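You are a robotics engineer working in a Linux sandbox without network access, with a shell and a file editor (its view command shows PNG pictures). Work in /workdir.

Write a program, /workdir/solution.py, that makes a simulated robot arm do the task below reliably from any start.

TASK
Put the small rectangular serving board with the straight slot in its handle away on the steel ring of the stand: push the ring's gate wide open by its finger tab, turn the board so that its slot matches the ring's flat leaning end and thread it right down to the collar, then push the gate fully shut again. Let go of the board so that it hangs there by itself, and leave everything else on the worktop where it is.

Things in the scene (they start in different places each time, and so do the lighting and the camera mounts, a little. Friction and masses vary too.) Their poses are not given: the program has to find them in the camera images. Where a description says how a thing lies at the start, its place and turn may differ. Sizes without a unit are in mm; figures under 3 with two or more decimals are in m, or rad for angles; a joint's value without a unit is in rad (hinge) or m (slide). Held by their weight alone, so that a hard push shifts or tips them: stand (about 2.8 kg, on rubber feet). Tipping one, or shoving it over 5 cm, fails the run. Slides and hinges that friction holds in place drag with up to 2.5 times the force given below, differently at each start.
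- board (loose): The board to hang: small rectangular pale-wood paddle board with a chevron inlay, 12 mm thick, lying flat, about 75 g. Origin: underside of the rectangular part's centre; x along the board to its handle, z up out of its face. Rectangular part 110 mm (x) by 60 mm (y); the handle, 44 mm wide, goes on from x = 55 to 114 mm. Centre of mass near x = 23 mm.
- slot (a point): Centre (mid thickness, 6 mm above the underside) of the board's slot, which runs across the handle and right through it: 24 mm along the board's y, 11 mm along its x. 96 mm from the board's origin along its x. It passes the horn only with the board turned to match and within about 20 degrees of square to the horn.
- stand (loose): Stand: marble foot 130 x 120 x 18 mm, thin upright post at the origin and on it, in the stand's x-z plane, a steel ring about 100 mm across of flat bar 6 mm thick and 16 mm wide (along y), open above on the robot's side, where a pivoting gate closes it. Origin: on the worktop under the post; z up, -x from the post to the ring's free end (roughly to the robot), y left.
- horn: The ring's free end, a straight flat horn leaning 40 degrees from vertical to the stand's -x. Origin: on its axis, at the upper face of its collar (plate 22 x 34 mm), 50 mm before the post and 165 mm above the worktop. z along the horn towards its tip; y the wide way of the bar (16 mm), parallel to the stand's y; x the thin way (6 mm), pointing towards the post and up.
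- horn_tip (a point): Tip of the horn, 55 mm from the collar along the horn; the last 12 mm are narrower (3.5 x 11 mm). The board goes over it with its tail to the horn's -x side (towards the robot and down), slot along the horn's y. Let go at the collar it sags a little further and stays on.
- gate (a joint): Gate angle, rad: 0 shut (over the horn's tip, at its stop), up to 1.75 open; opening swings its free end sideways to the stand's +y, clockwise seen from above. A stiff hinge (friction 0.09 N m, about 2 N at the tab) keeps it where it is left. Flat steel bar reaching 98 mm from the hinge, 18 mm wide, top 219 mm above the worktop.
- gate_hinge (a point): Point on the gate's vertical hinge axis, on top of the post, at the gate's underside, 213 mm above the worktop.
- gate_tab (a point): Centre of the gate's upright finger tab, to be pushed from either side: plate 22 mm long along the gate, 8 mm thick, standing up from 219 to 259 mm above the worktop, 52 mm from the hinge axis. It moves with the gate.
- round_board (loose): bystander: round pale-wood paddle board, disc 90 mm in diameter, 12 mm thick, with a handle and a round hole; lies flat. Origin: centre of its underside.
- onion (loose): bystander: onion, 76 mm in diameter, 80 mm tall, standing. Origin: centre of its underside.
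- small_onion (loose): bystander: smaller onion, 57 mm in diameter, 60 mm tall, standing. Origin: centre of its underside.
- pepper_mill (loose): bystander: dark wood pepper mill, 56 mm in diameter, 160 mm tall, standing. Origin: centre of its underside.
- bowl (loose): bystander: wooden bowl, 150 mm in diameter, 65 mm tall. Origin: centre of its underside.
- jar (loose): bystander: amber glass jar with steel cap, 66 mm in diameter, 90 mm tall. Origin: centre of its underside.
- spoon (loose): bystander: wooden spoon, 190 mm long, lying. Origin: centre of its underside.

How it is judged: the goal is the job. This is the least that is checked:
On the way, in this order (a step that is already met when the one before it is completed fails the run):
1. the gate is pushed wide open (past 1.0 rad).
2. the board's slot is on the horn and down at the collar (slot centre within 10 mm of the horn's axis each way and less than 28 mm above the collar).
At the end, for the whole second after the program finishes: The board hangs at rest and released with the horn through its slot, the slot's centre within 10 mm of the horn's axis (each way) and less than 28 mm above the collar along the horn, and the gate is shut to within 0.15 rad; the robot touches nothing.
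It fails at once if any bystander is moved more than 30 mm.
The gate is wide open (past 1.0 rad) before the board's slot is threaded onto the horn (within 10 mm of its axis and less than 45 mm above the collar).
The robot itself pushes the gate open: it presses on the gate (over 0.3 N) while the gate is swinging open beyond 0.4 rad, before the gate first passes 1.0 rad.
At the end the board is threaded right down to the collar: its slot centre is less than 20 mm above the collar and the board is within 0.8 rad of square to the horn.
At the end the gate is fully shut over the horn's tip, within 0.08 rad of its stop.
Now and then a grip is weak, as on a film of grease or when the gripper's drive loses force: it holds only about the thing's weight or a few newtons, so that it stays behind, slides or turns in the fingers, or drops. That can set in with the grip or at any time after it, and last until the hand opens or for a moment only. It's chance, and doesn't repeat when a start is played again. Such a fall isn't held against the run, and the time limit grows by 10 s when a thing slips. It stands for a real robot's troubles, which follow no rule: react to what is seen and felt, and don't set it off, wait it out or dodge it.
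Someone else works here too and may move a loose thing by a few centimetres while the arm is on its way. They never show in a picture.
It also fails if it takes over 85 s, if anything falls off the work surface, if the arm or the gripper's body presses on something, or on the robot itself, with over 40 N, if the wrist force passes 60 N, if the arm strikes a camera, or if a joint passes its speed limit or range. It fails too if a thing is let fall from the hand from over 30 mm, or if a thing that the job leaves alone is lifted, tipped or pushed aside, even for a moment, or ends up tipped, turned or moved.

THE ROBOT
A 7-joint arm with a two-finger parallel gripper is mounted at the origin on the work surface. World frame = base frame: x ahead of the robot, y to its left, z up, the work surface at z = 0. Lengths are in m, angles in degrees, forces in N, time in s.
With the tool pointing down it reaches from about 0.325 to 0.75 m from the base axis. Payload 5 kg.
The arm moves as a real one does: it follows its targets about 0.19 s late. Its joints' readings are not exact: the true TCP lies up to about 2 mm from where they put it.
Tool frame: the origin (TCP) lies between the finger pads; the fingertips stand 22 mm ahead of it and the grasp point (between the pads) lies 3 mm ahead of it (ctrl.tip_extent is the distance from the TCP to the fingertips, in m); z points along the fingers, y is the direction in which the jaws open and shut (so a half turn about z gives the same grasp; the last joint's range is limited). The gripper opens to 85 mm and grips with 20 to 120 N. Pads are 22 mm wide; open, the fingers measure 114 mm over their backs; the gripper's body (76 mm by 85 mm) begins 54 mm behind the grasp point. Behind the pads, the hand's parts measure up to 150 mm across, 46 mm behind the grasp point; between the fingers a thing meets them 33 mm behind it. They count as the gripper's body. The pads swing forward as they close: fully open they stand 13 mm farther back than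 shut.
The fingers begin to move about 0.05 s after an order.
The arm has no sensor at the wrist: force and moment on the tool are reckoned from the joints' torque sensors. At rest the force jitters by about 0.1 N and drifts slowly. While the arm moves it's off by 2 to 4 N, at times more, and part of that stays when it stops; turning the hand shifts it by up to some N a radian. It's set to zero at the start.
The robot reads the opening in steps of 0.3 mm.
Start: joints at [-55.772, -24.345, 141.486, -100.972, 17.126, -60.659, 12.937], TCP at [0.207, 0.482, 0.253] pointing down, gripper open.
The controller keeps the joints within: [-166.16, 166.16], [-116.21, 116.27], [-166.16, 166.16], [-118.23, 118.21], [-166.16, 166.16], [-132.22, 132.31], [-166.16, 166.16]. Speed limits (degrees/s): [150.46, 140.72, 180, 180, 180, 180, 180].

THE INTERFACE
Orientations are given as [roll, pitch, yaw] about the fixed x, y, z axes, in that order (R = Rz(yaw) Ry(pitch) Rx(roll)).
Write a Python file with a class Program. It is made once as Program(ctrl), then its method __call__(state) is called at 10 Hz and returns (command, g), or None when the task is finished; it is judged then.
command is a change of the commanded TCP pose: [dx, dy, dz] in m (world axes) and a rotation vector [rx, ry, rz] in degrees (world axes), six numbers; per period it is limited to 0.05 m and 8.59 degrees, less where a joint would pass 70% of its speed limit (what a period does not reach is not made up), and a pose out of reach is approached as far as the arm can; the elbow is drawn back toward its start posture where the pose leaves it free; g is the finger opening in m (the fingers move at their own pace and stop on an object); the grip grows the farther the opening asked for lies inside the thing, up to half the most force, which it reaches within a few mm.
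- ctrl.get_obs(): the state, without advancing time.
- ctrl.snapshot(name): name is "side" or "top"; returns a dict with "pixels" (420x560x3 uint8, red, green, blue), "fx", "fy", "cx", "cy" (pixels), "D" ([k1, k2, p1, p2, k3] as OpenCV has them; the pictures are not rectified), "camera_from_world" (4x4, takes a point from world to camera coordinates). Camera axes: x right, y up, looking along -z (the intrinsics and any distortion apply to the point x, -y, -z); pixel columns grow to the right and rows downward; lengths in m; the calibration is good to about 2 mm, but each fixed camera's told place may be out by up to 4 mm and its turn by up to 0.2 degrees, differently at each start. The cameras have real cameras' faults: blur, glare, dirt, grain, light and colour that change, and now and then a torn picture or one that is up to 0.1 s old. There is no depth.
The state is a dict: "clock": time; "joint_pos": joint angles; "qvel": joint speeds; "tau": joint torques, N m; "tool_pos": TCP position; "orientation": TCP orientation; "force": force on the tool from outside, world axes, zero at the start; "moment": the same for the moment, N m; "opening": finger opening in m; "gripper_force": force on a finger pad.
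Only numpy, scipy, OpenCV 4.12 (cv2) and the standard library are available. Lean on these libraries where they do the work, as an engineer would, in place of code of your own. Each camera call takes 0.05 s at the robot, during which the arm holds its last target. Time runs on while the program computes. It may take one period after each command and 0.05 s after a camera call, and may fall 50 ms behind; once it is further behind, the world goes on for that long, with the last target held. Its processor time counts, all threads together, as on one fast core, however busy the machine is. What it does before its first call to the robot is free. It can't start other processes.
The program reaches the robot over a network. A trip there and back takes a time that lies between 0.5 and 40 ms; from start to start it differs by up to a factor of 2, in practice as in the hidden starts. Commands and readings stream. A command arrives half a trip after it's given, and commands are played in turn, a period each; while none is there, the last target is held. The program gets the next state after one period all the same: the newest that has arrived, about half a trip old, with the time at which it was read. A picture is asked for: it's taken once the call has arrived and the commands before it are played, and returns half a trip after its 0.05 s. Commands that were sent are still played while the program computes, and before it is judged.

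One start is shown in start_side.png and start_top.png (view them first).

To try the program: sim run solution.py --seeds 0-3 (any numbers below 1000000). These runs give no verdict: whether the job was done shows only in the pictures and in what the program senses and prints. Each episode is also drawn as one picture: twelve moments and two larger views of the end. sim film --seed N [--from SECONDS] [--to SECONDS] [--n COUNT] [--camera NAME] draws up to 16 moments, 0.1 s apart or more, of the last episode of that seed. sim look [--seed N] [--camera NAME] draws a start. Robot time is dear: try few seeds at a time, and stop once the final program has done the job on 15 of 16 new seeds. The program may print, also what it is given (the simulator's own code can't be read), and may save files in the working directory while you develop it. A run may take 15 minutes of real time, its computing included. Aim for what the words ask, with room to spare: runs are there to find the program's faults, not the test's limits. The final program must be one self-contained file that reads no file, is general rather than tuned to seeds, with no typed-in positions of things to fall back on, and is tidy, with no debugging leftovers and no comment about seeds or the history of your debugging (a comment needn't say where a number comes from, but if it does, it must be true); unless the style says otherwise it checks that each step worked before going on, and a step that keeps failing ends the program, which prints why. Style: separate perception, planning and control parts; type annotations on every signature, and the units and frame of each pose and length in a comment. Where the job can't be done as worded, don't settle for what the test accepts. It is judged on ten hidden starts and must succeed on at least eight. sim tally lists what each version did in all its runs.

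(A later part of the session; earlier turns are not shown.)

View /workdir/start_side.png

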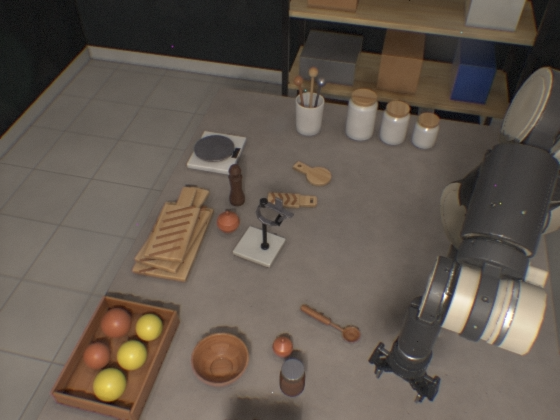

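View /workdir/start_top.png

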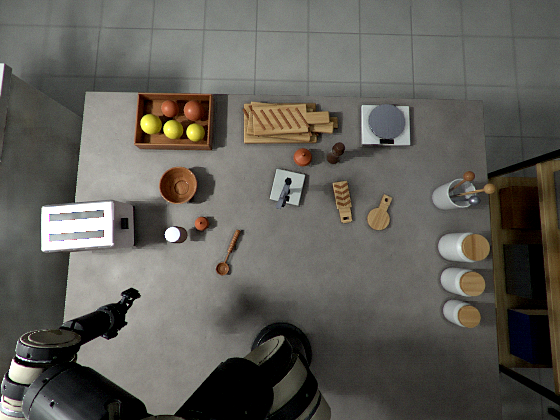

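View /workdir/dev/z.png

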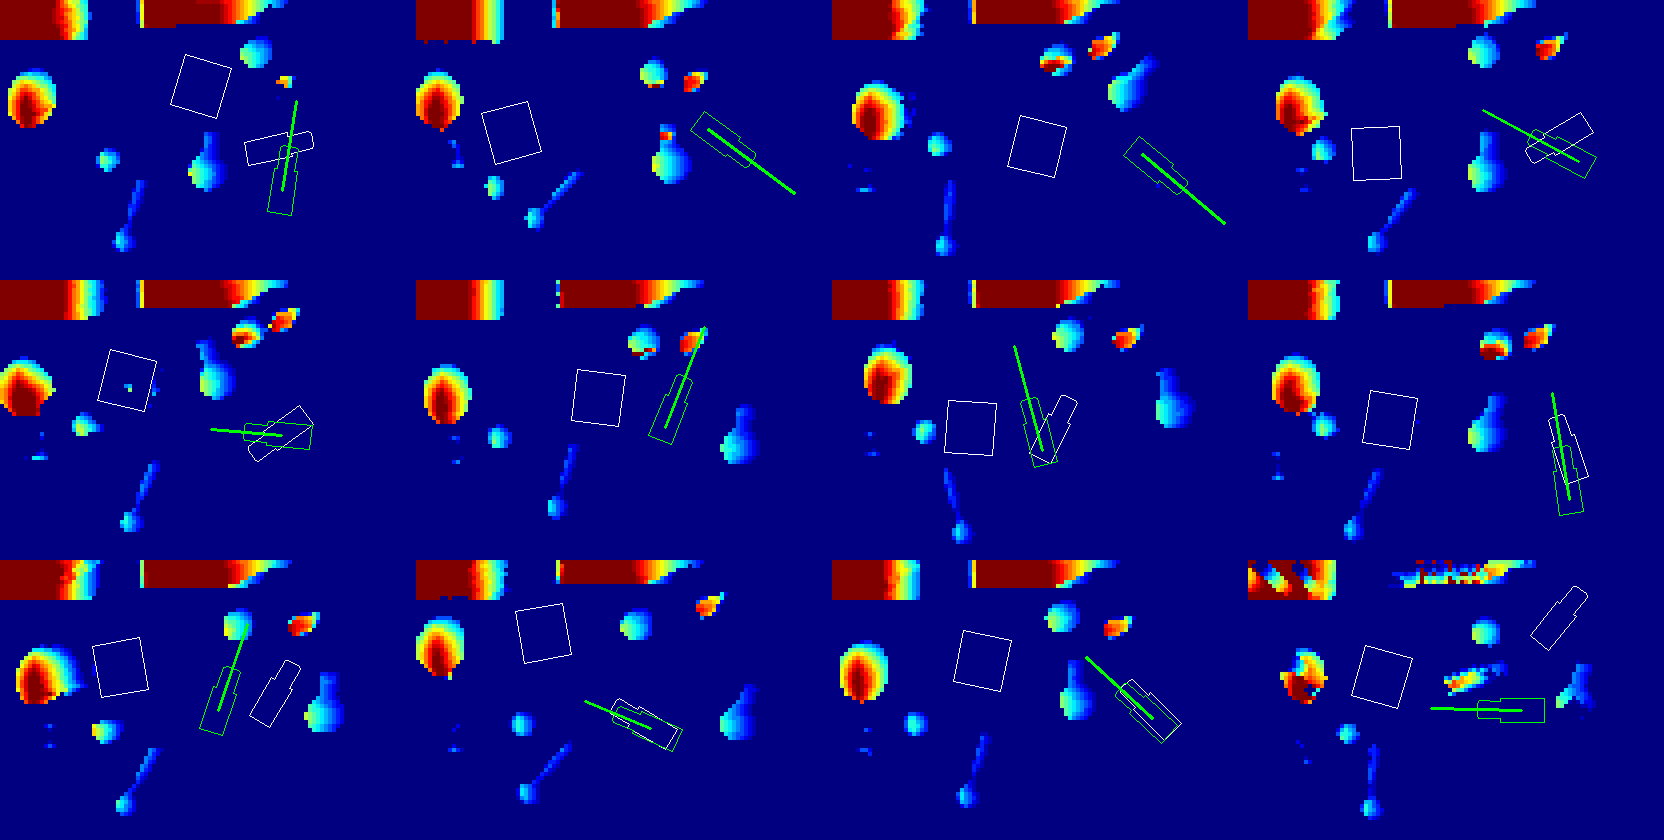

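```bash
cd /workdir; python3 - <<'E'
s=open('solution.py').read()
def rep(a,b):
    global s
    assert s.count(a)==1,(s.count(a),a); s=s.replace(a,b)
rep('''        from_top = self.find_board(top, None, parts)
        from_side = self.find_board(side, from_top, parts)
        if from_top is None and from_side is None:
            raise TaskError("the board is not to be seen")
        board = from_side if from_top is None else from_top
        obstacles = Obstacles([top, side], (self.board, board))
        if from_top is not None and from_side is not None:
            disagreement = (from_top - from_side)[:3, 3]
            if np.linalg.norm(disagreement) < 0.018:
                self.side_bias = 0.6 * disagreement  # the top camera is the more accurate on the worktop
''','''        board, _ = max((self.search_board(view, None, view.silhouette(*parts)) for view in (top, side)),
                       key=lambda match: match[1])
        from_top, from_side = (self.find_board(view, board, parts) for view in (top, side))
        if from_top is None and from_side is None:
            raise TaskError("the board is not to be seen")
        obstacles = Obstacles(top, side, (self.board, board), parts[0])
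        if from_top is not None and from_side is not None:
            disagreement = (from_top - from_side)[:3, 3]
            if np.linalg.norm(disagreement) < 0.018:
                self.side_bias = 0.6 * disagreement  # the top camera is the more accurate on the worktop
''')
rep('''        hidden = view.silhouette(*occluders)
        centre, span, templates =''','''        hidden = view.silhouette(*occluders)
        rough, score = self.search_board(view, near, hidden)
        return refine_on_worktop(view, self.board, rough, hidden) if score > self.BOARD_SCORE else None

    def search_board(self, view: View, near: Array | None, hidden: Array) -> tuple[Array, float]:
        """The rough pose at which the worktop looks most like the board, and the correlation there."""
        centre, span, templates =''')
rep('''        if score < self.BOARD_SCORE:
            return None
        return refine_on_worktop(view, self.board, rough @ pose(-self.TEMPLATE_ORIGIN), hidden)
''','''        return rough @ pose(-self.TEMPLATE_ORIGIN), score
''')
rep("views: Sequence[View], board: tuple[Mesh, Array])","top: View, side: View, board: tuple[Mesh, Array], stand: tuple[Mesh, Array])")
rep('''        for view in views:
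            warm = cv2.GaussianBlur(view.warmth(), (0, 0), 1.0)
            warm[view.silhouette(board)] = 0 if view is views[0] else 1
''','''        for view, behind_known_things in ((top, 0), (side, 1)):
            warm = np.where(view.silhouette(board, stand), behind_known_things, view.warmth()).astype(np.float32)
            warm = cv2.GaussianBlur(warm, (0, 0), 1.0)
''')
a=s.index('    def rate(self');b=s.index('    def can_take')
s=s[:a]+'''    def rate(self, tools: Array, bearings: Array = np.zeros(1)) -> tuple[Array, Array, Array]:
        """Strain (rad), clearance (m) and last joint's angle at TCP poses (n, 4, 4) swung round the base.

        The results run through the poses for each of `bearings` in turn.
        """
        q = (settled_joints(tools) + np.outer(bearings, np.eye(7)[0])[:, None]).reshape(-1, 7)
        forearm = np.tile(np.eye(4), (len(q), 1, 1))
        forearm[:, :3, 3] = forward(q)[2][:, 4]
        gap = np.minimum(self.clearance(swung(tools, bearings), self.HAND), self.clearance(forearm, self.FOREARM))
        return strain(q), gap, q[:, 6]

'''+s[b:]
rep("    AMPLE = 0.035","    FOREARM = np.array([(0, 0, 0, 0.085)])  # at its wrist end\n    AMPLE = 0.035")
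rep('''class PickPlanner:''','''def swung(frames: Array, bearings: Array) -> Array:
    """Poses (n, 4, 4) turned about the base's axis by each of the bearings in turn."""
    return np.concatenate([pose(yaw=bearing) @ frames for bearing in bearings])


class PickPlanner:''')
a=s.index('        spots = np.array([pose(yaw=bearing)');b=s.index('        for _, room, effort, spot, grip in sorted')
s=s[:a]+'''        bearings = np.radians(np.arange(-36, 31, 3))
        ahead = np.array([pose(radius, yaw=turn) @ pose(-BOARD_CENTRE) for radius in (0.48, 0.51, 0.54, 0.58)
                          for turn in np.radians(np.arange(-108, 109, 12))])
        spots = swung(ahead, bearings)
        take_effort, take_gap, take_joint = self.rate(ahead @ wanted.tool(), bearings)
        board_gap = self.clearance(spots, self.BOARD)
        travel = np.linalg.norm(spots[:, :2, 3] - board[:2, 3], axis=1)
        options = []
        for grip in held:
            place_effort, place_gap, place_joint = self.rate(ahead @ grip.tool(), bearings)
            effort, room = take_effort + place_effort, np.minimum.reduce([board_gap, take_gap, place_gap])
            turning = np.abs(place_joint - self.rate((board @ grip.tool())[None])[2]) + np.abs(place_joint - take_joint)
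            cost = 100 * effort - 200 * np.minimum(room, self.AMPLE) + 4 * travel + 0.7 * turning
            options += [(cost[i], room[i], effort[i], spots[i], grip) for i in np.argsort(cost)[:25]]
'''+s[b:]
open('solution.py','w').write(s)
E
OMP_NUM_THREADS=1 python3 dev/off.py
```

View /workdir/dev/z.png

```text
0 [659.5  17.8 -16.8] [ 522.8 -154.5  -80. ] [0.8, 0.98, 0.96, 0.97, 0.96] [ 3.917 -1.784  0.   ] [40.  0.  0.] 0.0 False [ 382.1 -271.9   27. ] 0.0 False [ 0.     0.033 -0.484] [1.264 0.035 0.127]
there is no free place from which the board can be taken for hanging
1 [543.8 271.6  15.3] [ 559.3 -233.  -130. ] [0.83, 0.93, 0.89, 0.93, 0.89] [-2.217  4.715  0.   ] [50.  0.  0.] 0.02 False [ 559.3 -233.  -130. ] 0.87 False [0.719 0.023 0.961] [1.394 0.042 0.158]
there is no free place from which the board can be taken for hanging
2 [508.3   7.2 -14. ] [ 495.3 -273.  -130. ] [0.77, 0.98, 0.95, 0.97, 0.95] [-0.815 -2.953  0.   ] [50. 12.  7.] 0.06 False [ 495.3 -273.  -130. ] 0.87 False [0.825 0.076 0.877] [1.301 0.025 0.096]
3 [491.3 192.5   2.5] [ 559. -286.  120.] [0.82, 0.98, 0.96, 0.98, 0.96] [0.109 1.449 0.   ] [50.  9.  5.] 0.05 False [ 508.5 -284.8   69. ] 0.26 False [ 0.     0.048 -0.732] [0.945 0.044 0.162]
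4 [623.5 201.6 -14.1] [ 521.2 -204.6  125. ] [0.75, 0.97, 0.96, 0.98, 0.96] [0.665 0.391 0.   ] [30.  1.  0.] 0.02 False [ 513.6 -189.9   90. ] 0.0 False [ 0.     0.078 -1.22 ] [1.056 0.03  0.142]
there is no free place from which the board can be taken for hanging
5 [580.2  61.7  -7.3] [ 544.8 -115.3  -25. ] [0.79, 0.97, 0.84, 0.98, 0.79] [-0.593 -3.437  0.   ] [50.  2.  0.] 0.03 False [ 544.8 -115.3  -25. ] 0.87 False [ 0.389 -0.017  0.579] [1.329 0.041 0.103]
6 [504.3 169.9  -3.8] [496.8 -31.3 -25. ] [0.78, 0.97, 0.9, 0.94, 0.89] [-0.895 -1.434  0.   ] [50.  8.  4.] 0.05 False [457.1 -19.2 -15. ] 0.0 False [0.    0.036 0.284] [1.418 0.048 0.093]
7 [524.5 162.5  -8.9] [ 447.8 -290.3   20. ] [0.83, 0.97, 0.95, 0.98, 0.95] [ 0.492 -1.854  0.   ] [50.  5.  1.] 0.04 False [ 365.8 -286.9   12. ] 0.26 False [ 0.     0.037 -0.359] [0.937 0.043 0.13 ]
8 [606.1 210.7   9.7] [ 538. -161.  -30.] [0.84, 0.85, 0.82, 0.85, 0.81] [1.082 1.853 0.   ] [40.  1.  0.] 0.02 False [515.2 -49.3 -18. ] 0.0 False [0.    0.045 0.338] [1.459 0.037 0.092]
9 [692.3 193.1  10.2] [469. -66.  60.] [0.76, 0.92, 0.97, 0.92, 0.97] [ 2.302 -5.773  0.   ] [30.  0.  0.] 0.0 False [552.4 101.2 -27. ] 0.0 False [0.    0.032 0.627] [1.494 0.031 0.128]
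10 [623.  143.3 -11.5] [ 502.8 -297.2   45. ] [0.81, 0.99, 0.96, 0.99, 0.96] [ 1.174 -4.718  0.   ] [40.  0.  0.] 0.01 True [ 488.8 -308.6   54. ] 0.26 False [ 0.     0.055 -0.76 ] [1.304 0.042 0.138]
11 [583.3 185.7 -15.7] [ 551.  -296.2  -15. ] [0.79, 0.71, 0.85, 0.65, 0.85] [0. 0. 0.] [40.  0.  0.] 0.02 False [ 433.6 -150.7    6. ] 0.0 False [ 0.     0.046 -0.136] [1.49  0.037 0.13 ]
```

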